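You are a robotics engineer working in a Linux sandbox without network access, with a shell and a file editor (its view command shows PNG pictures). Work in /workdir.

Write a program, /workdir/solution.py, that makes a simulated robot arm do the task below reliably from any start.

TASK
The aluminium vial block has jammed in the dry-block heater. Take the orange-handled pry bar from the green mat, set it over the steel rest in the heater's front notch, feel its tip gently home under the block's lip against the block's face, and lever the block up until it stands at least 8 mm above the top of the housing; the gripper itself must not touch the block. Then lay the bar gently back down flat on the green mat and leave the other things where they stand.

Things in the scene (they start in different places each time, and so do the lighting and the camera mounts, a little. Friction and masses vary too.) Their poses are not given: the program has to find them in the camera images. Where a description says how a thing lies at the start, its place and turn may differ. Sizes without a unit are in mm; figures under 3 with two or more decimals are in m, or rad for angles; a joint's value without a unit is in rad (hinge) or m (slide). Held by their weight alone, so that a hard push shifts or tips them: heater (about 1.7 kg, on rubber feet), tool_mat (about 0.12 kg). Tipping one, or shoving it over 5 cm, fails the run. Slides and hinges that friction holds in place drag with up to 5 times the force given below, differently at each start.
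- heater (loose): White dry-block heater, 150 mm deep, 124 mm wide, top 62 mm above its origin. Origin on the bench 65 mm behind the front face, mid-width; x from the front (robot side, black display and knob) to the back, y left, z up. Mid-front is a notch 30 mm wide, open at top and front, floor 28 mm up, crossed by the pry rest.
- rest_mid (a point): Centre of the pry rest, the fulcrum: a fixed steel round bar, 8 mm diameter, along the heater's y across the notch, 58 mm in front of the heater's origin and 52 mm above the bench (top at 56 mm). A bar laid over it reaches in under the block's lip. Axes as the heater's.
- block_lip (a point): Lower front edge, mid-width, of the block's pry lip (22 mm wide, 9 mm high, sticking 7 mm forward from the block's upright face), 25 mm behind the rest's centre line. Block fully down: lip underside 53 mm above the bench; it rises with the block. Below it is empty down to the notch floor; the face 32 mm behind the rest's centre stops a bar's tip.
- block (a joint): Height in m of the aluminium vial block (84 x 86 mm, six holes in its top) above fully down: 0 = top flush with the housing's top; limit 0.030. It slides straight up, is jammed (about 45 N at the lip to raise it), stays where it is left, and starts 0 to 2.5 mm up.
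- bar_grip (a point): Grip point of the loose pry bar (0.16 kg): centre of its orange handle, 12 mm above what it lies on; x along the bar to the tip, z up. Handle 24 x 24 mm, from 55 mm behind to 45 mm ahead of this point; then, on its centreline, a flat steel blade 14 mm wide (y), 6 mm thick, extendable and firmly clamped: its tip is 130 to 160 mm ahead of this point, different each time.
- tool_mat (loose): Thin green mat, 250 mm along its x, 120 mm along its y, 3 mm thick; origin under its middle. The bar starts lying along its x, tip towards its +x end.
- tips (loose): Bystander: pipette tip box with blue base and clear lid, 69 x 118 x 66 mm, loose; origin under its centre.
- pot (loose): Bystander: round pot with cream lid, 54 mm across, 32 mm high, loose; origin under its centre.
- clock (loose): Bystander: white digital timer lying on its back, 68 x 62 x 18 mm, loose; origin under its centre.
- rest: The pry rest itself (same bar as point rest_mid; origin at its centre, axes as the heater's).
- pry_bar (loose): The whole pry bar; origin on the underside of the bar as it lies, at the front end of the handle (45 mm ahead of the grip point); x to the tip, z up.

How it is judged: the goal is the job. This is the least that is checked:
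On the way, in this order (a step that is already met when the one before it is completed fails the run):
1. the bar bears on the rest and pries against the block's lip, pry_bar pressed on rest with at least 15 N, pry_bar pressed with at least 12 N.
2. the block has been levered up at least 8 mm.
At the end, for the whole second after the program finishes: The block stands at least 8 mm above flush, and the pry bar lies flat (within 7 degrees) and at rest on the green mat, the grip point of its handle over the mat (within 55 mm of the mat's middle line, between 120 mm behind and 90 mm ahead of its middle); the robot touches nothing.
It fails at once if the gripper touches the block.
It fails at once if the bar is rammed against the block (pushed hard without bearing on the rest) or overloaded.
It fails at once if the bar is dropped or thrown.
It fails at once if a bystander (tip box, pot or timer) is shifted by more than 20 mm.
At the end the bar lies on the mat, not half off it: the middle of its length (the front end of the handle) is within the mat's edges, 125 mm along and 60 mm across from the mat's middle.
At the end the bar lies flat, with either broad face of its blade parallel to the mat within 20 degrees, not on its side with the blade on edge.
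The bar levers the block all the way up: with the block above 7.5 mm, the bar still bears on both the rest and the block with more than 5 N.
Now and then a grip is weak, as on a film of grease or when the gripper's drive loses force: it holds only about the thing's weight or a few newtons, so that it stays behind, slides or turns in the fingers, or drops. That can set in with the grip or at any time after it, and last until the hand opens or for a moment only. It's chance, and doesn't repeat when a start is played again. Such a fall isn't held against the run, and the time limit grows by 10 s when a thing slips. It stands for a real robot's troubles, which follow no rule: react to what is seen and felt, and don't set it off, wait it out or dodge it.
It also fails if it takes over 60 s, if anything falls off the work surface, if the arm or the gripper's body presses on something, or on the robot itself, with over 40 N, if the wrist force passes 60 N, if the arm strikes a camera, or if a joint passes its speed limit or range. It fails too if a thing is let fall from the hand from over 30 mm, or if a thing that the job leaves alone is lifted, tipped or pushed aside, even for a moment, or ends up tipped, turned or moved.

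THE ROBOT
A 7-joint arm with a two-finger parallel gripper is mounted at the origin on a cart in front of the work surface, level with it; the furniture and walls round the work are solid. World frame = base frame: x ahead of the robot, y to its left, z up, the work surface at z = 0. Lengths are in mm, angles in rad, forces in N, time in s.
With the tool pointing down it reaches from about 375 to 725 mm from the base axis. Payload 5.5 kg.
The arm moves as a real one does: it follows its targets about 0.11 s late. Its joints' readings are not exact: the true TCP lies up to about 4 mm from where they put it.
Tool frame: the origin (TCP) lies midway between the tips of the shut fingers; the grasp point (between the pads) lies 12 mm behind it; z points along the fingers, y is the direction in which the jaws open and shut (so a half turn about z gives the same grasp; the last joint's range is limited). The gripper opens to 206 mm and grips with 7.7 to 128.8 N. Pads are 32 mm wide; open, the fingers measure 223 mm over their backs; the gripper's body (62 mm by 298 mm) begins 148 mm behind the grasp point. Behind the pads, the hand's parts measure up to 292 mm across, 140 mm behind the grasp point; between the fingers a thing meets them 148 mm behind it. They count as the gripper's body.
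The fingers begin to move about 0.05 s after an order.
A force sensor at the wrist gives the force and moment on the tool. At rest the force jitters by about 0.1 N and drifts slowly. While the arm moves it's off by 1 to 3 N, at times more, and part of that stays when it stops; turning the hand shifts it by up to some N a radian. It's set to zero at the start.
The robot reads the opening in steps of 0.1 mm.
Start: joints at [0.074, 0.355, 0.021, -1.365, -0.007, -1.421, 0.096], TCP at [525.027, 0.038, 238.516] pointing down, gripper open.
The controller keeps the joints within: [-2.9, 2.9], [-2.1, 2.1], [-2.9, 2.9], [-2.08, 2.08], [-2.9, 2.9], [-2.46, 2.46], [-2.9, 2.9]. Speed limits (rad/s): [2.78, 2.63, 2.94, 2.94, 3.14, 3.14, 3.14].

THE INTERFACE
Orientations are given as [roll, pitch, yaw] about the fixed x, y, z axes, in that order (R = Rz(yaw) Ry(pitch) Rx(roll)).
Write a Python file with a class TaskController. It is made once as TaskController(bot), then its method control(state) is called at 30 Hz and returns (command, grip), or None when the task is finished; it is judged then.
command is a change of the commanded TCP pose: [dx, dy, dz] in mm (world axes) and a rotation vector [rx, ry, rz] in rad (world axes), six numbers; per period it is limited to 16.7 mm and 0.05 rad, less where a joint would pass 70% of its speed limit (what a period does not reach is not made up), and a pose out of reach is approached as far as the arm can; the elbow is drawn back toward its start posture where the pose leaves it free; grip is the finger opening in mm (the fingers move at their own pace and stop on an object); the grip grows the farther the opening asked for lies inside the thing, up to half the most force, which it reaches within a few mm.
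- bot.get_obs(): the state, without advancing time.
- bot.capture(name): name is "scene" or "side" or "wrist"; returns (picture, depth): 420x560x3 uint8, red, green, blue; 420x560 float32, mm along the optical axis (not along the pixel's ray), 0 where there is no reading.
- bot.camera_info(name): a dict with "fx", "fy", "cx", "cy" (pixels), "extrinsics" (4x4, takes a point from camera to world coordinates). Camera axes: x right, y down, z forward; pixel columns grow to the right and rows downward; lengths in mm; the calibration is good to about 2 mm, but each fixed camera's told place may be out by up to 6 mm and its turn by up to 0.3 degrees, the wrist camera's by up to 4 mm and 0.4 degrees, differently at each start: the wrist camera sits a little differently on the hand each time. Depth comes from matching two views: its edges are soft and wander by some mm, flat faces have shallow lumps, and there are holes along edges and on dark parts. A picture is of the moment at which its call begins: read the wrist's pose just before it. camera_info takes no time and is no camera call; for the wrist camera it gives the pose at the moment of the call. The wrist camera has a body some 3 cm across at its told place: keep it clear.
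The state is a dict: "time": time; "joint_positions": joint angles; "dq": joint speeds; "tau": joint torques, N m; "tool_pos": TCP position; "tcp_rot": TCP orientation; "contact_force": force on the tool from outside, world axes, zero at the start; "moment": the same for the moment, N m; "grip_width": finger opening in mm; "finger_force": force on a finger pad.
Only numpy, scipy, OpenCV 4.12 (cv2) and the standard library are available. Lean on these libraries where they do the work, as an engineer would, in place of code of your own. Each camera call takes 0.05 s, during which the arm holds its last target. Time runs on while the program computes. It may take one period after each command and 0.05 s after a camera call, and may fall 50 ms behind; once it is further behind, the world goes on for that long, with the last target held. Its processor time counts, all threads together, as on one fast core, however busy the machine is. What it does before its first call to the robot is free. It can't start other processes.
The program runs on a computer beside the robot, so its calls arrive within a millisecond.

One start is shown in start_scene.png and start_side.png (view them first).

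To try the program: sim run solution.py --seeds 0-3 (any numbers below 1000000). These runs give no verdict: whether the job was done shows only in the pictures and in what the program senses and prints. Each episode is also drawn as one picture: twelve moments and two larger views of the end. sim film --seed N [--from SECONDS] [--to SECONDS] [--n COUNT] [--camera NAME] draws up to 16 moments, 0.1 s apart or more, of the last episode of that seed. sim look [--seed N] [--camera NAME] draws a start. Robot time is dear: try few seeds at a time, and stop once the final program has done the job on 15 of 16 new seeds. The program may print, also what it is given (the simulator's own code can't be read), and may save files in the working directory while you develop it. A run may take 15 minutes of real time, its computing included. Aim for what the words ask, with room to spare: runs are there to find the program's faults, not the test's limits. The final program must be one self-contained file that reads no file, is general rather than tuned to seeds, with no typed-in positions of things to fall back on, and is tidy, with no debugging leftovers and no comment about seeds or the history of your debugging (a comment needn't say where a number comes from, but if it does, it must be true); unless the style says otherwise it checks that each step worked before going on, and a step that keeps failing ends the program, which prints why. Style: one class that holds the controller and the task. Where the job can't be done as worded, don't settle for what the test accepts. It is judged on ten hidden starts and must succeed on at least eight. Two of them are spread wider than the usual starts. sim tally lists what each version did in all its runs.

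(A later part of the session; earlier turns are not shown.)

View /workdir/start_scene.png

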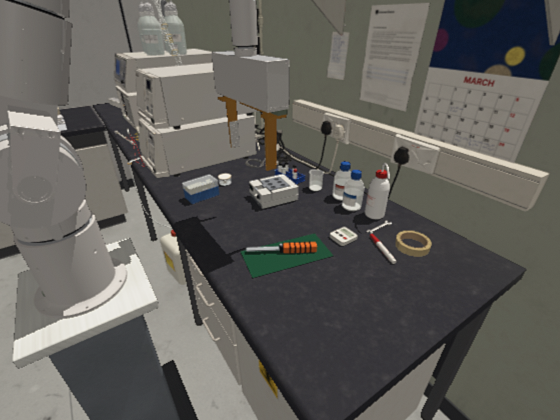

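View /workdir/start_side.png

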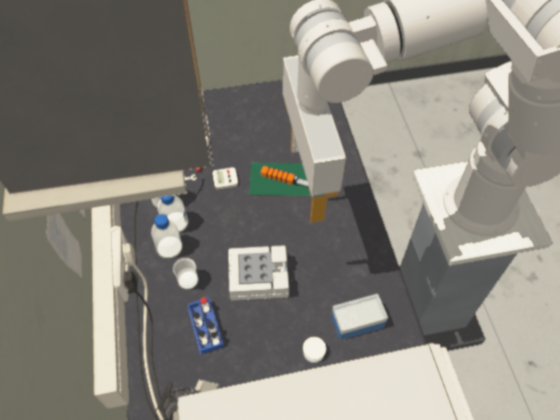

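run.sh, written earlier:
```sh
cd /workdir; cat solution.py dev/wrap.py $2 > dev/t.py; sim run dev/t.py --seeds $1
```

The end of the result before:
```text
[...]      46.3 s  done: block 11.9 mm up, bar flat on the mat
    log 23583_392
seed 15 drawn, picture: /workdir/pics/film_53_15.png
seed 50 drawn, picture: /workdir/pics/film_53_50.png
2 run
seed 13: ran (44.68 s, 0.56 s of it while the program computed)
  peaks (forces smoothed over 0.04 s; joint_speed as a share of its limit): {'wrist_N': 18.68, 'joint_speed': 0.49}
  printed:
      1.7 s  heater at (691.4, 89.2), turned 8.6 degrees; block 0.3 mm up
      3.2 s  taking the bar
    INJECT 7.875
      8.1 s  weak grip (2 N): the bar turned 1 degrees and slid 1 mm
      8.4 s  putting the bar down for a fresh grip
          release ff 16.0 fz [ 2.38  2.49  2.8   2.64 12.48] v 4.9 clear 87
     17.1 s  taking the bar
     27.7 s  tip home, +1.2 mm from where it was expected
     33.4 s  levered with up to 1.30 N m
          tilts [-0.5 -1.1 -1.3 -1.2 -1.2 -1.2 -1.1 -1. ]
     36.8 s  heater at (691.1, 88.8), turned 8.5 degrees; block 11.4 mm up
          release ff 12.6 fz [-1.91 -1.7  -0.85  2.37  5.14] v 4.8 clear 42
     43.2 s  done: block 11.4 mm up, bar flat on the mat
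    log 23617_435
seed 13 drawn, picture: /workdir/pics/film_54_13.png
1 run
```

```bash
cd /workdir && sim run solution.py --seeds 200-203
```

```text
seed 200: ran (53.15 s, 0.55 s of it while the program computed)
  peaks (forces smoothed over 0.04 s; joint_speed as a share of its limit): {'wrist_N': 18.25, 'joint_speed': 0.7}
  printed:
      1.7 s  heater at (592.5, 128.7), turned 16.5 degrees; block 0.4 mm up
      4.1 s  taking the bar
     13.1 s  the arm fell short of its target
     16.8 s  the blade did not meet the rest
     16.8 s  weak grip (42 N): the bar turned 3 degrees and slid 2 mm
     17.7 s  putting the bar down for a fresh grip
     24.1 s  taking the bar
     35.4 s  tip home, -0.9 mm from where it was expected
     41.0 s  levered with up to 1.59 N m
     44.7 s  heater at (592.2, 128.3), turned 16.3 degrees; block 11.9 mm up
     51.7 s  done: block 11.9 mm up, bar flat on the mat
seed 201: ran (34.55 s, 0.42 s of it while the program computed)
  peaks (forces smoothed over 0.04 s; joint_speed as a share of its limit): {'wrist_N': 23.15, 'joint_speed': 0.6}
  printed:
      1.7 s  heater at (683.1, -107.2), turned 14.8 degrees; block 2.5 mm up
      4.5 s  taking the bar
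     16.6 s  tip home, -1.0 mm from where it was expected
     22.6 s  levered with up to 1.42 N m
     26.1 s  heater at (683.3, -107.4), turned 14.9 degrees; block 11.3 mm up
     33.1 s  done: block 11.3 mm up, bar flat on the mat
seed 202: ran (34.13 s, 0.46 s of it while the program computed)
  peaks (forces smoothed over 0.04 s; joint_speed as a share of its limit): {'wrist_N': 20.58, 'joint_speed': 0.47}
  printed:
      1.8 s  heater at (676.7, 78.0), turned 15.0 degrees; block 1.2 mm up
      4.8 s  taking the bar
     17.3 s  tip home, +0.7 mm from where it was expected
     22.9 s  levered with up to 1.37 N m
     26.3 s  heater at (676.7, 79.1), turned 15.1 degrees; block 11.7 mm up
     32.7 s  done: block 11.7 mm up, bar flat on the mat
seed 203: ran (41.03 s, 0.56 s of it while the program computed)
  peaks (forces smoothed over 0.04 s; joint_speed as a share of its limit): {'wrist_N': 28.07, 'joint_speed': 0.24}
  printed:
      1.7 s  heater at (607.6, 89.5), turned 22.5 degrees; block 1.3 mm up
      3.9 s  taking the bar
     10.2 s  taking the bar
     22.6 s  tip home, -2.0 mm from where it was expected
     28.6 s  levered with up to 1.51 N m
     32.4 s  heater at (608.2, 89.4), turned 22.3 degrees; block 11.6 mm up
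     39.6 s  done: block 11.6 mm up, bar flat on the mat
seed 200 drawn, picture: /workdir/pics/film_58_200.png
seed 201 drawn, picture: /workdir/pics/film_58_201.png
seed 202 drawn, picture: /workdir/pics/film_58_202.png
seed 203 drawn, picture: /workdir/pics/film_58_203.png
4 run
```

View /workdir/pics/film_58_200.png

View /workdir/pics/film_58_203.png

```bash
cd /workdir && cat dev/tr.py; bash dev/run.sh 200,203
```

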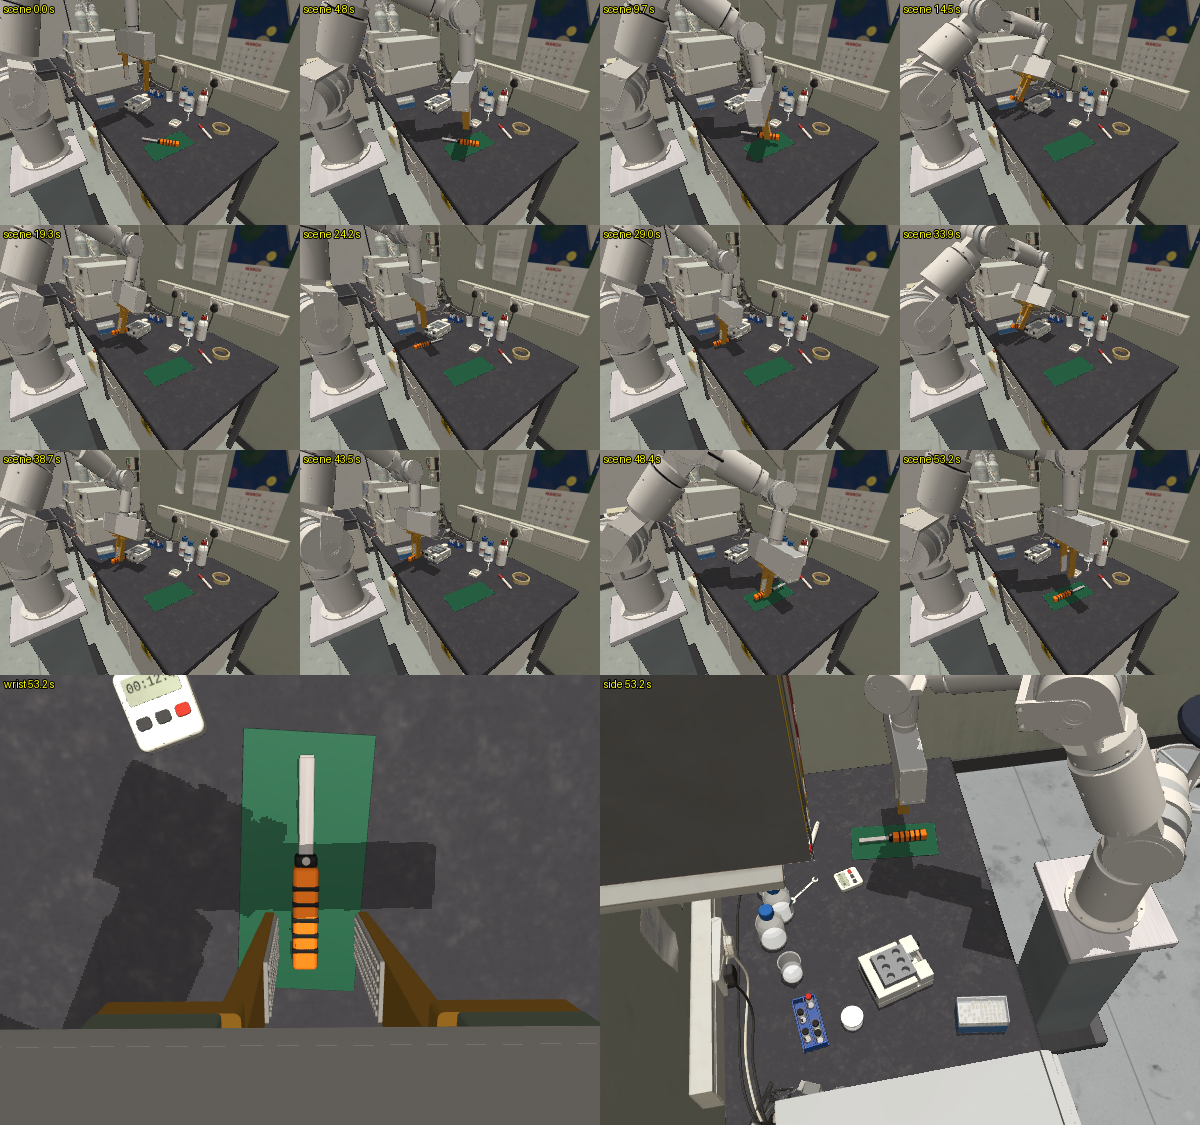

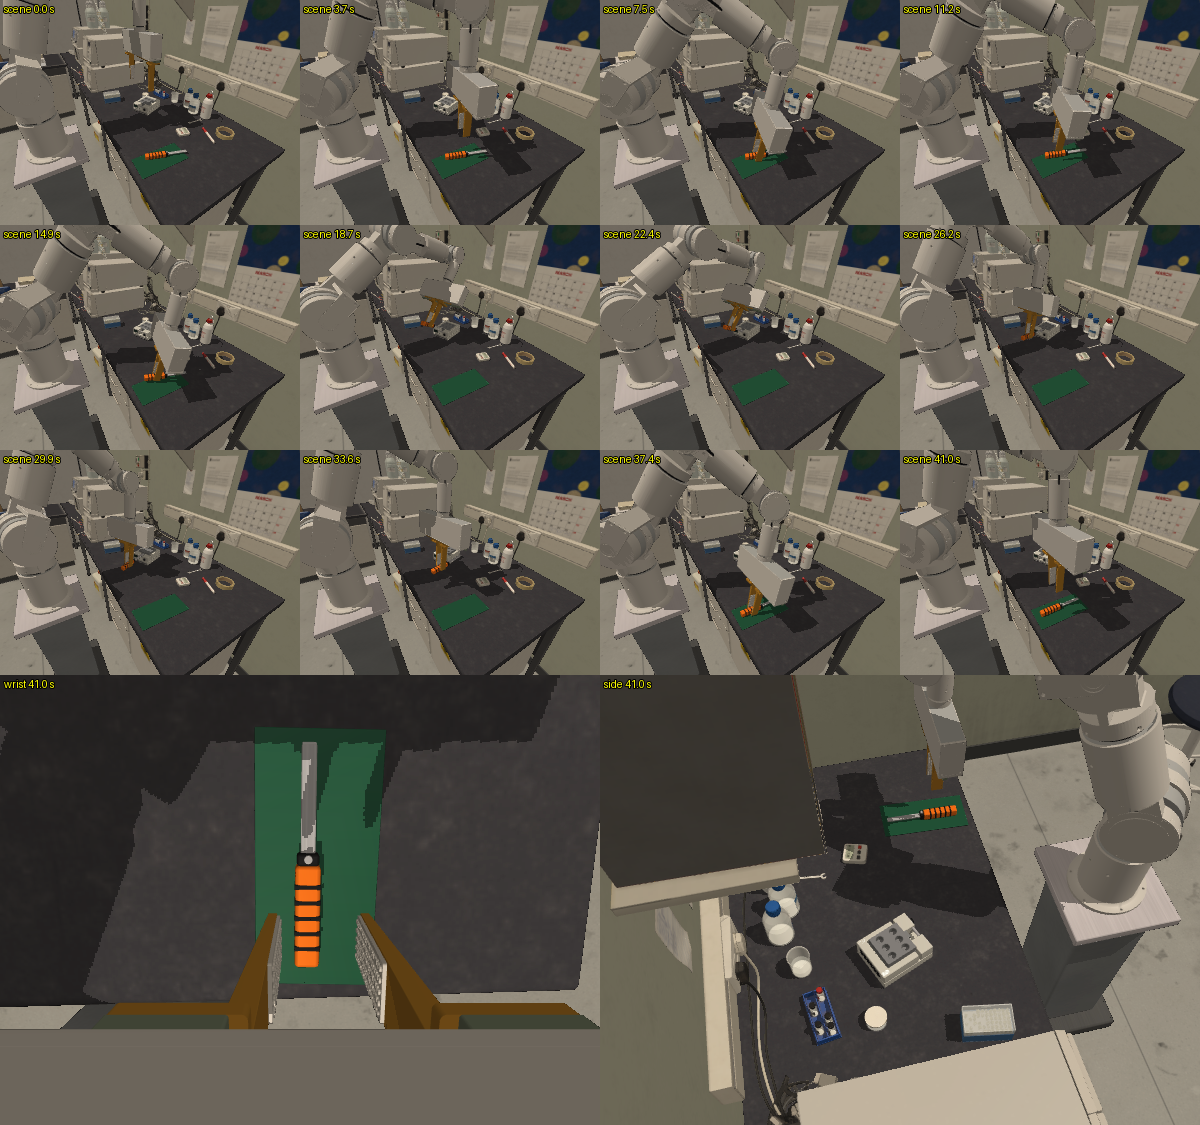

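```text
import sys; sys.path.insert(0,'/workdir/dev')
from off import *
log,pics,msg=pickle.load(open(f'/workdir/dev/logs/{sys.argv[1]}.pkl','rb'))
b=B(); b.st=log[0][0]; c=TaskController(b); t0,t1,k=float(sys.argv[2]),float(sys.argv[3]),int(sys.argv[4])
for st,pose,zero,g,hp in log[::k]:
    if t0<=st['time']<=t1:
        c.state=st;c.pose=pose;c.held=SimpleNamespace(grip=np.array([0,0,7.]),pitch=hp);c.zero=zero; w=c.raw_wrench()-zero; B_=c.rotation([0,0,0,pose[3],pose[4]+hp,0]).inv(); e=c.measured_pose()-pose
        print('%.2f th %5.1f'%(st['time'],(pose[4]+hp)/DEG),'F',B_.apply(w[:3]).round(1),'Ms',B_.apply(w[3:]).round(0),'err',B_.apply(e[:3]),round(e[4]/DEG,2),'z %.1f'%pose[2],st['grip_width'],round(st['finger_force'],1))
seed 200: ran (35.75 s, 0.45 s of it while the program computed)
  peaks (forces smoothed over 0.04 s; joint_speed as a share of its limit): {'wrist_N': 16.05, 'joint_speed': 0.7}
  printed:
      1.7 s  heater at (592.6, 129.0), turned 16.3 degrees; block 0.5 mm up
      4.0 s  taking the bar
     13.1 s  the arm fell short of its target
     18.1 s  tip home, -0.5 mm from where it was expected
     23.7 s  levered with up to 1.71 N m
     27.5 s  heater at (592.3, 128.1), turned 16.2 degrees; block 12.0 mm up
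          release ff 12.9 fz [2.62 2.47 2.49 2.79 3.77] v 4.5 clear 315
     34.3 s  done: block 12.0 mm up, bar flat on the mat
    log 23715_566
seed 203: ran (40.93 s, 0.57 s of it while the program computed)
  peaks (forces smoothed over 0.04 s; joint_speed as a share of its limit): {'wrist_N': 29.18, 'joint_speed': 0.24}
  printed:
      1.7 s  heater at (607.8, 89.3), turned 22.7 degrees; block 1.4 mm up
      3.8 s  taking the bar
          release ff 13.4 fz [17.39 18.54 19.84 23.37 26.65] v 1.0 clear 347
     10.2 s  taking the bar
     22.4 s  tip home, -2.4 mm from where it was expected
     28.5 s  levered with up to 1.51 N m
     32.2 s  heater at (608.4, 89.3), turned 22.7 degrees; block 11.4 mm up
          release ff 14.7 fz [-1.17 -1.72  0.62  2.85  6.22] v 5.6 clear 425
     39.4 s  done: block 11.4 mm up, bar flat on the mat
    log 23716_567
seed 200 drawn, picture: /workdir/pics/film_60_200.png
seed 203 drawn, picture: /workdir/pics/film_60_203.png
2 run
```

```bash
cd /workdir && python3 dev/tr.py 23716_567 4.5 9 2; cat > /tmp/q.py <<'E'
import sys; sys.path.insert(0,'/workdir/dev')
from off import *
log,pics,msg=pickle.load(open('/workdir/dev/logs/23715_566.pkl','rb'))
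b=B(); b.st=log[0][0]; c=TaskController(b)
for st,pose,zero,g,hp in log[::4]:
    if 7<=st['time']<=15:
        c.state=st;c.pose=pose; e=c.measured_pose()-pose
        print('%.2f'%st['time'],pose.round(2),e[:3].round(1),(e[3:]/DEG).round(1),np.round(st['joint_positions'],2),np.round(st['dq'],1))
E
python3 /tmp/q.py; cat dev/off.py
```

```text
4.56 th   3.7 F [-0.1 -0.1  1.5] Ms [ 16. -23.   8.] err [ 2.54 -0.05 20.74] -1.71 z 106.4 48.043 0.0
4.62 th   4.8 F [ 1.4 -0.1  0.2] Ms [-25. -90.   4.] err [ 2.39 -0.35 20.29] -1.74 z 94.6 48.043 0.0
4.69 th   5.9 F [-0.6  1.2  0.3] Ms [ -7. -53.   6.] err [ 1.12 -0.03 18.52] -1.56 z 82.8 48.043 0.0
4.76 th   7.0 F [-0.4 -1.7 -1.1] Ms [-12. -33.   6.] err [-0.9   0.75 16.39] -1.29 z 71.2 48.043 0.0
4.83 th   8.0 F [-0.3 -1.3 -1.8] Ms [38. 23.  7.] err [-2.99  1.76 13.84] -0.97 z 60.6 48.043 0.0
4.89 th   8.9 F [-1.3 -0.9 -0.7] Ms [30. 39.  7.] err [-4.2   2.39 10.89] -0.66 z 51.8 48.043 0.0
4.96 th   9.5 F [-0.9 -0.5 -0.8] Ms [20. 31.  6.] err [-4.44  2.45  7.39] -0.35 z 45.2 48.043 0.0
5.03 th   9.9 F [ 0.5 -1.3 -1.7] Ms [18.  8.  0.] err [-3.78  2.05  3.92] -0.1 z 41.1 48.043 0.0
5.09 th  10.1 F [ 0.3 -0.4 -1.5] Ms [11. -6.  3.] err [-2.66  1.42  1.24] 0.06 z 39.1 48.043 0.0
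5.16 th  10.1 F [-0.3  0.  -0.7] Ms [  2. -27.   7.] err [-1.65  0.82 -0.17] 0.13 z 38.4 48.043 0.0
5.22 th  10.1 F [ 0.1 -0.5  1. ] Ms [-24. -59.  17.] err [-0.78  0.32 -0.35] 0.08 z 38.3 48.043 0.0
5.29 th  10.1 F [-0.7 -0.1 -0.1] Ms [ 9. 24.  7.] err [-0.39  0.08 -0.49] 0.07 z 38.3 48.043 0.0
5.36 th  10.1 F [-0.7  0.   0.4] Ms [10. 10.  6.] err [-0.11  0.03 -0.17] 0.06 z 37.9 48.043 0.0
5.42 th  10.1 F [-0.7  0.5  0.8] Ms [11. 58. 11.] err [ 0.18 -0.    1.87] 0.02 z 35.6 48.043 0.0
5.49 th  10.1 F [0.3 0.2 0.8] Ms [15. 13.  7.] err [ 1.28 -0.25  5.64] -0.17 z 31.6 48.043 0.0
5.56 th  10.1 F [-1.   0.   1.1] Ms [  5. -12.  15.] err [ 2.39 -0.57 10.1 ] -0.43 z 26.1 48.043 0.0
5.62 th  10.1 F [-0.8 -0.4  1.3] Ms [ -9. -31.   5.] err [ 2.84 -0.71 11.7 ] -0.6 z 21.6 48.043 0.0
5.69 th  10.1 F [-1.   0.3  0.4] Ms [  6. -10.   9.] err [ 1.92 -0.47  9.78] -0.51 z 18.3 48.043 0.0
5.76 th  10.1 F [-0.9 -0.2 -0. ] Ms [25. 44.  5.] err [ 0.32 -0.04  6.47] -0.26 z 16.0 48.043 0.0
5.83 th  10.1 F [-0.2 -0.  -0.8] Ms [26. 54.  4.] err [-0.64  0.28  3.69] -0.07 z 14.3 48.043 0.0
5.89 th  10.1 F [-0.2  0.3 -0.7] Ms [21. 28. 10.] err [-0.64  0.31  2.16] -0.0 z 13.0 48.043 0.0
5.96 th  10.1 F [-0.5 -0.1 -0.5] Ms [17. 12. 10.] err [-0.1   0.19  1.66] -0.03 z 12.1 48.043 0.0
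6.03 th  10.1 F [-0.6  0.3 -0.1] Ms [10. -2. 16.] err [0.42 0.05 1.66] -0.08 z 11.5 48.043 0.0
6.09 th  10.1 F [-0.3  0.5  0.2] Ms [ 8.  7. 12.] err [ 0.63 -0.02  1.85] -0.11 z 10.8 48.043 0.0
6.16 th  10.1 F [-0.4  0.4  0.3] Ms [14. 16. 11.] err [ 0.64 -0.02  1.99] -0.13 z 10.1 48.043 0.0
6.22 th  10.1 F [-0.5  0.2  0.2] Ms [18. 30.  7.] err [0.58 0.   1.88] -0.13 z 9.6 48.043 0.0
6.29 th  10.1 F [-0.7  0.4  0.1] Ms [11. 19.  8.] err [0.44 0.04 1.44] -0.1 z 9.3 48.043 0.0
6.36 th  10.1 F [-0.2  0.3  0.1] Ms [17. 18. 11.] err [0.28 0.11 1.12] -0.07 z 9.0 48.043 0.0
6.42 th  10.1 F [-0.3 -0.1 -0.1] Ms [18. 23. 12.] err [0.22 0.12 0.97] -0.06 z 8.6 48.043 0.0
6.49 th  10.1 F [ 0.1 -0.  -0.2] Ms [14. 16.  9.] err [0.26 0.11 0.96] -0.06 z 8.3 48.043 0.0
6.56 th  10.1 F [-0.3  0.1  0. ] Ms [19. 13.  8.] err [0.28 0.1  0.97] -0.06 z 8.0 48.043 0.0
6.62 th  10.1 F [-0.4  0.   0.1] Ms [18. 15. 12.] err [0.29 0.08 0.98] -0.06 z 7.6 48.043 0.0
6.69 th  10.1 F [-0.3 -0.2  0.1] Ms [ 7. 20.  6.] err [0.27 0.09 0.98] -0.06 z 7.3 48.043 0.0
6.76 th  10.1 F [-0.3  0.2  0.1] Ms [19. 19. 16.] err [0.25 0.1  0.98] -0.06 z 7.0 48.043 0.0
6.83 th  10.1 F [-0.3  0.   0. ] Ms [13. 19. 10.] err [0.25 0.11 1.  ] -0.06 z 6.6 48.043 0.0
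6.89 th  10.1 F [-0.7  0.1 -0. ] Ms [ 6. 19. 14.] err [0.25 0.1  1.02] -0.06 z 6.3 48.043 0.0
6.96 th  10.1 F [-0.8  0.2 -0.1] Ms [10. 11.  6.] err [0.27 0.1  1.06] -0.07 z 6.0 48.043 0.0
7.03 th  10.1 F [-0.5  0.   0. ] Ms [12. 16.  8.] err [0.28 0.09 1.1 ] -0.07 z 5.6 48.043 0.0
7.09 th  10.1 F [-0.2  0.2 -0. ] Ms [12. 18. 12.] err [0.3  0.09 1.14] -0.08 z 5.3 48.043 0.0
7.16 th  10.1 F [-0.6  0.3 -0.1] Ms [ 9. 16. 12.] err [0.28 0.11 1.05] -0.07 z 5.0 48.043 0.0
7.22 th  10.1 F [-0.2 -0.  -0.1] Ms [16. 25. 13.] err [0.22 0.12 0.9 ] -0.05 z 4.6 48.043 0.0
7.29 th  10.1 F [-0.1  0.2 -0.1] Ms [17. 19.  9.] err [0.17 0.13 0.81] -0.04 z 4.3 48.043 0.0
7.36 th  10.1 F [-0.4  0.2 -0. ] Ms [ 9. 23.  8.] err [0.16 0.14 0.79] -0.04 z 4.0 48.043 0.0
7.42 th  10.1 F [-0.4  0.1 -0.1] Ms [11. 21. 10.] err [0.17 0.13 0.83] -0.05 z 3.6 48.043 0.0
7.49 th  10.1 F [-1.1  0.1  3. ] Ms [178. 202.  34.] err [0.16 0.11 0.91] -0.05 z 3.3 48.043 1.6
7.56 th  10.1 F [-2.3  1.   8.6] Ms [460. 473.  57.] err [ 0.59  0.1  -1.49] -0.05 z 5.6 48.043 4.5
7.62 th  10.1 F [-4.6  1.7 11.3] Ms [ 660. 1161.   91.] err [ 0.66  0.09 -1.55] -0.04 z 5.6 48.043 5.9
7.69 th  10.1 F [-6.3  2.1 14. ] Ms [ 795. 1540.   88.] err [ 0.75  0.04 -1.59] -0.04 z 5.6 48.043 7.3
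7.76 th  10.1 F [-6.9  2.1 16.4] Ms [ 893. 1763.   89.] err [ 0.85 -0.01 -1.62] -0.04 z 5.6 48.043 8.6
7.83 th  10.1 F [1.4 2.8 4.3] Ms [ 816. -534.   46.] err [ 1.01 -0.01 -1.64] -0.05 z 5.6 47.08 10.0
7.89 th  10.1 F [ 1.3  3.6 11.2] Ms [ 910. -616.   30.] err [ 1.28  0.48 -1.7 ] -0.06 z 5.6 36.059 13.4
8.01 th  10.1 F [ 1.1 -6.6 10.7] Ms [-2142.  -455.   -92.] err [ 1.64  0.33 -2.7 ] -0.06 z 6.6 26.322 13.3
8.07 th  10.1 F [ 3.4 -7.4  2.5] Ms [-2118. -1097.  -106.] err [ 1.41 -1.2  -2.56] -0.04 z 6.6 37.449999999999996 8.8
8.14 th  10.1 F [ 3.3 -6.9  3.4] Ms [-1963. -1054.   -93.] err [ 1.27 -1.76 -2.57] -0.03 z 6.6 45.368 9.2
8.21 th  10.1 F [ 2.6 -7.2  5.2] Ms [-2080.  -814.   -92.] err [ 1.3  -1.91 -2.67] -0.03 z 6.6 47.294000000000004 10.4
8.28 th  10.1 F [ 0.5 -6.8  6.9] Ms [-1989.  -236.   -57.] err [ 1.54 -2.13 -3.75] -0.03 z 7.7 47.722 11.3
8.34 th  10.1 F [ 5.  -4.8 -7.1] Ms [-1509. -1409.   -79.] err [ 2.23 -1.95 -6.97] -0.04 z 11.2 47.936 4.1
8.41 th  10.1 F [  7.8  -2.1 -15.6] Ms [ -910. -1851.   -78.] err [  2.34  -1.03 -11.82] 0.04 z 17.1 48.043 0.0
8.47 th  10.1 F [  6.   -1.2 -17. ] Ms [ -841. -1691.   -82.] err [ -0.06   0.38 -15.66] 0.37 z 24.1 48.043 0.0
8.54 th  10.1 F [  5.7  -1.5 -16.1] Ms [ -839. -1603.   -75.] err [ -1.83   1.17 -16.15] 0.55 z 31.0 48.043 0.0
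8.61 th  10.1 F [  6.   -0.8 -14.6] Ms [ -869. -1657.   -84.] err [ -0.98   1.07 -13.05] 0.36 z 36.9 48.043 0.0
8.68 th  10.1 F [  7.2  -0.8 -13.4] Ms [ -892. -1714.   -74.] err [ 0.92  0.57 -7.27] 0.02 z 40.4 48.043 0.0
8.74 th  10.1 F [  7.3  -2.3 -14. ] Ms [ -884. -1737.   -77.] err [ 2.44  0.1  -1.26] -0.29 z 41.5 48.043 0.0
8.81 th  10.1 F [  6.1  -2.2 -13.2] Ms [ -923. -1758.   -77.] err [ 2.89 -0.34  2.05] -0.42 z 41.6 48.043 0.0
8.88 th  10.1 F [  5.6  -2.  -15.5] Ms [ -873. -1665.   -79.] err [ 2.42 -0.28  2.09] -0.34 z 41.9 48.043 0.0
8.94 th  10.0 F [  6.1  -1.9 -15.1] Ms [ -887. -1725.   -81.] err [ 2.35 -0.18  0.81] -0.19 z 43.1 48.043 0.0
7.09 [ 525.33 -298.91    6.17    2.29    0.17    0.  ] [0.2 0.  0.8] [-0.  -0.1  0. ] [-0.37  0.6  -0.02 -1.72 -0.1  -0.68 -2.6 ] [ 0.  0. -0.  0.  0.  0. -0.]
7.22 [ 525.33 -298.91    5.5     2.29    0.17    0.  ] [0.2 0.  0.8] [-0.  -0.1  0. ] [-0.36  0.6  -0.02 -1.72 -0.1  -0.67 -2.61] [ 0.  0. -0.  0.  0.  0. -0.]
7.36 [ 525.33 -298.91    4.83    2.29    0.17    0.  ] [ 0.4 -0.   0.9] [-0.  -0.1  0. ] [-0.36  0.6  -0.03 -1.72 -0.09 -0.67 -2.61] [ 0.  0. -0.  0.  0.  0. -0.]
7.49 [ 525.33 -298.91    4.17    2.29    0.17    0.  ] [ 0.4 -0.   0.9] [-0.  -0.1 -0. ] [-0.36  0.6  -0.03 -1.72 -0.09 -0.67 -2.61] [ 0.  0. -0.  0.  0.  0. -0.]
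7.62 [ 525.33 -298.91    3.5     2.29    0.17    0.  ] [ 0.4 -0.   0.9] [-0.  -0.1 -0. ] [-0.36  0.61 -0.03 -1.72 -0.09 -0.67 -2.61] [ 0.  0. -0.  0.  0.  0. -0.]
7.76 [ 525.33 -298.91    2.83    2.29    0.17    0.  ] [ 0.4 -0.   0.9] [-0.  -0.1  0. ] [-0.36  0.61 -0.04 -1.72 -0.09 -0.67 -2.62] [ 0.  0. -0.  0.  0.  0. -0.]
7.89 [ 525.33 -298.91    4.95    2.29    0.17    0.  ] [ 0.5 -0.1 -1.5] [-0. -0. -0.] [-0.35  0.61 -0.04 -1.71 -0.08 -0.67 -2.62] [ 0. -0. -0.  0.  0.  0. -0.]
8.03 [ 525.33 -298.91    4.95    2.29    0.17    0.  ] [ 1.8 -0.5 -0.7] [ 0.   0.1 -0.1] [-0.35  0.61 -0.04 -1.71 -0.08 -0.67 -2.62] [ 0.  0. -0.  0.  0.  0. -0.]
8.16 [ 525.33 -298.91    4.95    2.29    0.17    0.  ] [ 2.2 -0.6 -0.2] [ 0.   0.1 -0.1] [-0.35  0.61 -0.04 -1.71 -0.08 -0.67 -2.62] [ 0. -0. -0.  0.  0. -0. -0.]
8.29 [ 525.33 -298.91    4.95    2.29    0.17    0.  ] [ 1.  -0.2 -0.1] [-0.  0. -0.] [-0.35  0.61 -0.05 -1.71 -0.08 -0.67 -2.62] [ 0. -0. -0.  0.  0. -0. -0.]
8.43 [ 525.33 -298.91    4.95    2.29    0.17    0.  ] [ 0.7 -0.1  0.2] [-0. -0. -0.] [-0.35  0.61 -0.05 -1.71 -0.07 -0.67 -2.63] [ 0. -0. -0.  0.  0. -0. -0.]
8.61 [ 525.33 -298.91    5.34    2.29    0.17    0.  ] [ 0.7 -0.1  0.2] [-0. -0. -0.] [-0.35  0.61 -0.05 -1.71 -0.07 -0.67 -2.63] [ 0.  0. -0.  0.  0. -0. -0.]
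8.74 [ 525.33 -298.91   11.89    2.29    0.17    0.  ] [-0.4  0.3 -6.1] [ 0.  -0.2  0.1] [-0.35  0.61 -0.05 -1.71 -0.07 -0.68 -2.63] [ 0.  -0.  -0.   0.   0.  -0.1 -0. ]
8.88 [ 525.33 -298.91   22.43    2.29    0.17    0.  ] [ -2.2   1.  -11. ] [ 0.  -0.4  0.2] [-0.34  0.6  -0.05 -1.7  -0.07 -0.7  -2.63] [ 0.  -0.1 -0.   0.1  0.  -0.2 -0. ]
9.01 [ 525.33 -298.91   26.88    2.29    0.17    0.  ] [ 0.8 -0.2 -2.6] [-0.  -0.1  0. ] [-0.34  0.58 -0.05 -1.69 -0.07 -0.72 -2.63] [ 0.  -0.1 -0.   0.1  0.  -0.1 -0. ]
9.14 [ 525.33 -298.91   26.95    2.29    0.17    0.  ] [ 2.5 -0.9  2.5] [-0.   0.2 -0.1] [-0.34  0.58 -0.06 -1.69 -0.07 -0.72 -2.64] [ 0.  0. -0. -0.  0. -0. -0.]
9.32 [ 525.33 -298.91   27.59    2.29    0.17    0.  ] [ 2.  -0.6  1.9] [-0.   0.1 -0.1] [-0.34  0.58 -0.06 -1.69 -0.07 -0.73 -2.64] [ 0.  0. -0. -0.  0. -0. -0.]
9.46 [ 525.33 -298.91   34.8     2.29    0.17    0.  ] [-0.2  0.2 -5.6] [ 0.  -0.1  0. ] [-0.34  0.58 -0.06 -1.69 -0.06 -0.73 -2.64] [ 0.  -0.  -0.   0.   0.  -0.1 -0. ]
9.59 [ 525.33 -298.91   51.53    2.29    0.17    0.  ] [ -3.9   1.6 -16.7] [ 0.  -0.6  0.3] [-0.34  0.57 -0.06 -1.68 -0.06 -0.75 -2.64] [-0.  -0.1 -0.   0.1  0.  -0.3 -0. ]
9.72 [ 525.33 -298.91   71.1     2.29    0.17    0.  ] [ -1.5   0.3 -15.9] [ 0.  -0.3  0.2] [-0.34  0.54 -0.06 -1.66 -0.06 -0.8  -2.64] [ 0.  -0.2 -0.   0.2 -0.  -0.3 -0. ]
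9.86 [ 525.33 -298.91   87.83    2.29    0.17    0.  ] [  0.3  -0.9 -10.7] [-0.   0.   0.1] [-0.34  0.52 -0.06 -1.63 -0.06 -0.84 -2.65] [-0.  -0.2 -0.   0.2 -0.  -0.3 -0. ]
9.99 [ 525.33 -298.91   95.05    2.29    0.17    0.  ] [ 1.  -1.5 -2.3] [-0.1  0.2  0. ] [-0.34  0.5  -0.06 -1.61 -0.06 -0.88 -2.65] [ 0.  -0.1  0.   0.1  0.  -0.2 -0. ]
10.12 [ 525.33 -298.88   95.69    2.29    0.17   -0.  ] [ 1.  -1.   1.6] [-0.   0.1  0. ] [-0.34  0.49 -0.06 -1.61 -0.06 -0.89 -2.65] [-0.  0.  0. -0. -0. -0. -0.]
10.31 [ 524.78 -296.66   96.07    2.28    0.17   -0.  ] [ 1.8 -1.9  1. ] [ 0.7 -0.1 -0. ] [-0.34  0.49 -0.06 -1.61 -0.06 -0.89 -2.65] [ 0.  -0.   0.  -0.   0.  -0.   0.1]
10.44 [ 521.86 -284.88   98.08    2.22    0.19   -0.  ] [ 3.6 -8.9 -2. ] [ 2.4 -1.2 -0.2] [-0.33  0.49 -0.06 -1.62 -0.06 -0.89 -2.61] [ 0.3 -0.1 -0.2 -0.2  0.   0.1  0.6]
10.62 [ 515.69 -259.94  102.34    2.09    0.23   -0.  ] [  1.7 -12.3  -3.8] [ 3.1 -1.6 -0.1] [-0.21  0.47 -0.13 -1.67 -0.09 -0.85 -2.41] [ 0.8 -0.1 -0.4 -0.3 -0.1  0.1  0.8]
10.76 [ 507.64 -227.4   107.89    1.92    0.27   -0.  ] [  4.  -23.8  -5.8] [ 6.3 -2.7 -0.1] [-0.1   0.46 -0.19 -1.71 -0.12 -0.83 -2.21] [ 1.2 -0.  -0.6 -0.3 -0.3  0.1  2. ]
10.89 [ 499.32 -193.76  113.63    1.74    0.32   -0.  ] [  7.1 -27.6  -4.3] [ 7.6 -2.8 -0.4] [ 0.08  0.46 -0.28 -1.74 -0.16 -0.84 -1.93] [ 1.4  0.1 -0.6 -0.1 -0.3 -0.2  2.2]
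11.07 [ 490.99 -160.11  119.37    1.56    0.37   -0.  ] [  4.8 -15.8  -4.1] [ 7.5 -2.5  0.1] [ 0.29  0.5  -0.36 -1.73 -0.19 -0.91 -1.59] [ 0.7  0.2 -0.2  0.2 -0.1 -0.4  1.3]
11.21 [ 482.67 -126.46  125.11    1.38    0.42   -0.  ] [  2.9 -25.3  -6. ] [ 8.6 -3.1  0.3] [ 0.38  0.54 -0.38 -1.68 -0.2  -1.   -1.37] [ 0.7  0.4 -0.2  0.5  0.  -0.9  1.8]
11.34 [474.34 -92.81 130.86   1.2    0.46  -0.  ] [  4.5 -28.1  -4.1] [ 9.  -2.8  0.4] [ 0.46  0.6  -0.39 -1.58 -0.19 -1.14 -1.15] [ 0.4  0.5  0.   0.9  0.2 -1.1  1.6]
11.53 [466.02 -59.17 136.6    1.02   0.51  -0.  ] [ 10.7 -24.4  -2.9] [ 8.  -2.5 -0.1] [ 0.5   0.69 -0.38 -1.44 -0.15 -1.32 -0.94] [ 0.   0.4  0.1  0.6  0.2 -0.9  1.1]
11.66 [457.69 -25.52 142.34   0.84   0.56  -0.  ] [  2.3 -30.8  -1.9] [ 8.8 -2.4  0.5] [ 0.5   0.76 -0.36 -1.32 -0.12 -1.47 -0.78] [-0.1  0.6  0.2  1.1  0.3 -1.3  1.2]
11.79 [449.37   8.13 148.08   0.66   0.61  -0.  ] [  7.1 -26.9  -2.3] [ 9.2 -2.7  0.3] [ 0.48  0.84 -0.33 -1.16 -0.07 -1.65 -0.61] [-0.2  0.6  0.3  1.3  0.4 -1.3  1.2]
11.97 [441.32  40.67 153.63   0.49   0.66  -0.  ] [  9.5 -24.5  -3.7] [ 8.3 -2.7  0.2] [ 0.44  0.92 -0.28 -0.98 -0.02 -1.82 -0.43] [-0.3  0.4  0.2  0.8  0.3 -1.1  1.1]
12.11 [435.14  65.61 157.89   0.36   0.69  -0.  ] [  4.4 -20.9  -1.2] [ 7.  -2.   0.5] [ 0.4   0.98 -0.24 -0.86  0.03 -1.96 -0.28] [-0.3  0.4  0.4  1.   0.4 -0.9  1.1]
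12.29 [432.23  77.39 159.9    0.3    0.71  -0.  ] [ 6.6 -6.5 -1.7] [ 3.3 -1.4  0.9] [ 0.35  1.02 -0.18 -0.74  0.08 -2.07 -0.14] [-0.1  0.1  0.2  0.2  0.1 -0.2  0.3]
12.43 [431.68  79.61 160.27   0.29   0.71  -0.  ] [ 2.7 -5.5 -0.4] [ 2.1 -0.7  0.7] [ 0.34  1.03 -0.16 -0.73  0.09 -2.09 -0.1 ] [-0.1 -0.   0.1  0.   0.  -0.1  0.2]
12.56 [431.68  79.63 160.28   0.29   0.71  -0.  ] [ 1.2 -1.3 -1.9] [ 1.9 -0.5  1.1] [ 0.33  1.03 -0.14 -0.73  0.08 -2.09 -0.08] [-0.  -0.   0.2 -0.  -0.1  0.   0.1]
12.74 [431.68  79.63 160.28   0.29   0.71  -0.  ] [ 0.9 -2.3 -1. ] [ 1.9 -0.4  1. ] [ 0.32  1.02 -0.11 -0.74  0.06 -2.09 -0.07] [-0.  -0.   0.1 -0.  -0.1  0.   0. ]
12.88 [431.68  79.63 160.28   0.29   0.71  -0.  ] [ 0.9 -3.9  0. ] [ 1.6 -0.4  0.7] [ 0.32  1.01 -0.1  -0.75  0.05 -2.09 -0.06] [-0.  -0.   0.1 -0.  -0.1  0.   0.1]
13.01 [431.68  79.63 160.28   0.29   0.71  -0.  ] [ 0.6 -3.9  0.3] [ 1.6 -0.3  0.8] [ 0.31  1.01 -0.08 -0.75  0.04 -2.09 -0.06] [-0.  -0.   0.1 -0.  -0.1  0.   0.1]
13.19 [431.9   75.79 160.76   0.31   0.71   0.01] [-0.1 -0.2  0.1] [0. 0. 0.] [ 0.3   1.   -0.06 -0.76  0.03 -2.09 -0.05] [-0.  -0.   0.1 -0.  -0.  -0.   0. ]
13.32 [431.81  77.37 160.56   0.3    0.71   0.01] [ 0.2 -2.   0.3] [ 0.3 -0.1  0.1] [ 0.3   1.   -0.05 -0.76  0.02 -2.09 -0.04] [-0.  -0.   0.1 -0.  -0.1  0.   0.1]
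13.46 [431.69  79.31 160.32   0.29   0.71   0.  ] [ 0.9 -1.4 -0.8] [ 0.5 -0.2  0.2] [ 0.3   1.   -0.03 -0.76  0.02 -2.09 -0.02] [-0.   0.   0.1  0.  -0.  -0.   0.2]
13.64 [431.68  79.63 160.28   0.29   0.71   0.  ] [ 1.6  0.1 -2.2] [ 0.  -0.2 -0. ] [ 0.29  1.   -0.01 -0.76  0.01 -2.09 -0.  ] [-0.  -0.   0.1 -0.  -0.1  0.   0.1]
13.78 [431.68  79.63 160.28   0.29   0.71   0.  ] [ 2.9  0.2 -1.8] [-0.1 -0.4 -0.2] [ 0.29  0.99 -0.   -0.76  0.   -2.09  0.  ] [-0.  -0.   0.1 -0.  -0.1 -0.   0. ]
14.01 [431.68  79.63 159.61   0.29   0.71   0.  ] [ 1.8  0.4 -0.5] [-0.  -0.3 -0. ] [ 0.28  0.99  0.02 -0.77 -0.01 -2.09  0.01] [-0. -0.  0. -0. -0. -0.  0.]
14.14 [431.68  79.63 152.5    0.29   0.71   0.  ] [ 0.6 -0.7  6.3] [-0.2 -0.1 -0.2] [ 0.28  0.99  0.03 -0.77 -0.01 -2.09  0.01] [-0.  -0.   0.1 -0.1 -0.1  0.   0. ]
14.28 [431.68  79.63 139.62   0.29   0.71   0.  ] [ 0.9 -0.2 11.3] [-0.1 -0.2 -0.1] [ 0.27  0.99  0.04 -0.79 -0.02 -2.07  0.02] [-0.  -0.   0.1 -0.2 -0.   0.2  0. ]
14.41 [431.68  79.63 131.33   0.29   0.71   0.  ] [ 0.8 -0.1  7.9] [-0.1 -0.3 -0.1] [ 0.27  0.99  0.05 -0.81 -0.03 -2.04  0.02] [-0.   0.   0.1 -0.1 -0.   0.2  0. ]
14.54 [431.68  79.63 127.     0.29   0.71   0.  ] [ 0.3 -0.4  3.3] [-0.1 -0.1 -0.1] [ 0.27  1.    0.06 -0.83 -0.03 -2.03  0.03] [-0.   0.   0.1 -0.1 -0.   0.1  0. ]
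14.68 [431.68  79.63 124.29   0.29   0.71   0.  ] [ 1.1 -0.1  1.4] [-0.1 -0.2 -0.1] [ 0.26  1.    0.07 -0.83 -0.04 -2.02  0.03] [-0.   0.   0.1 -0.  -0.   0.   0. ]
14.81 [431.68  79.63 121.62   0.29   0.71   0.  ] [ 1.4 -0.1  1.2] [-0.1 -0.2 -0.1] [ 0.26  1.    0.07 -0.84 -0.04 -2.01  0.04] [-0.   0.   0.1 -0.  -0.   0.   0. ]
14.94 [431.68  79.63 121.62   0.29   0.71   0.  ] [ 0.9 -0.2 -1.1] [-0.1 -0.1 -0.1] [ 0.26  1.    0.08 -0.84 -0.05 -2.01  0.04] [-0.  -0.   0.1 -0.  -0.   0.   0. ]
import sys,pickle,time; sys.path.insert(0,'/workdir')
import numpy as np; np.set_printoptions(precision=2,suppress=True,linewidth=200)
from solution import *
class B:
    def set(s,n,im,dp,ci,st): s.d={n:(im,dp,ci)}; s.st=st
    def get_obs(s): return s.st
    def camera_info(s,n): return s.d[n][2]
    def capture(s,n): return s.d[n][:2]
if __name__=='__main__':
  for k in (0,2,3,1):
    d=pickle.load(open(f'/workdir/dev/p0_{k}.pkl','rb')); b=B(); b.d=d; b.st=d['st']; c=TaskController(b); t=time.process_time(); c.survey(); c.find_mat(c.views)
    print(c.heater,c.spot_bar(c.views),c.mat,time.process_time()-t,c.clear_of_tall_things(np.array([490.,360])),c.tall.query([[520,-300],[520,0],[600,300],[420,200]])[0])
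  log,pics=pickle.load(open('/workdir/dev/p1.pkl','rb'))
  for i in (0,1):
    b.set('wrist',*pics[i]); v=c.capture('wrist'); t=time.process_time(); c.fit_heater(v); print(c.heater,c.block_height(v),time.process_time()-t)
  for i in (2,3,4,5):
    b.set('wrist',*pics[i]); v=c.capture('wrist'); t=time.process_time(); print(c.fit_lying_bar(v),time.process_time()-t)
```

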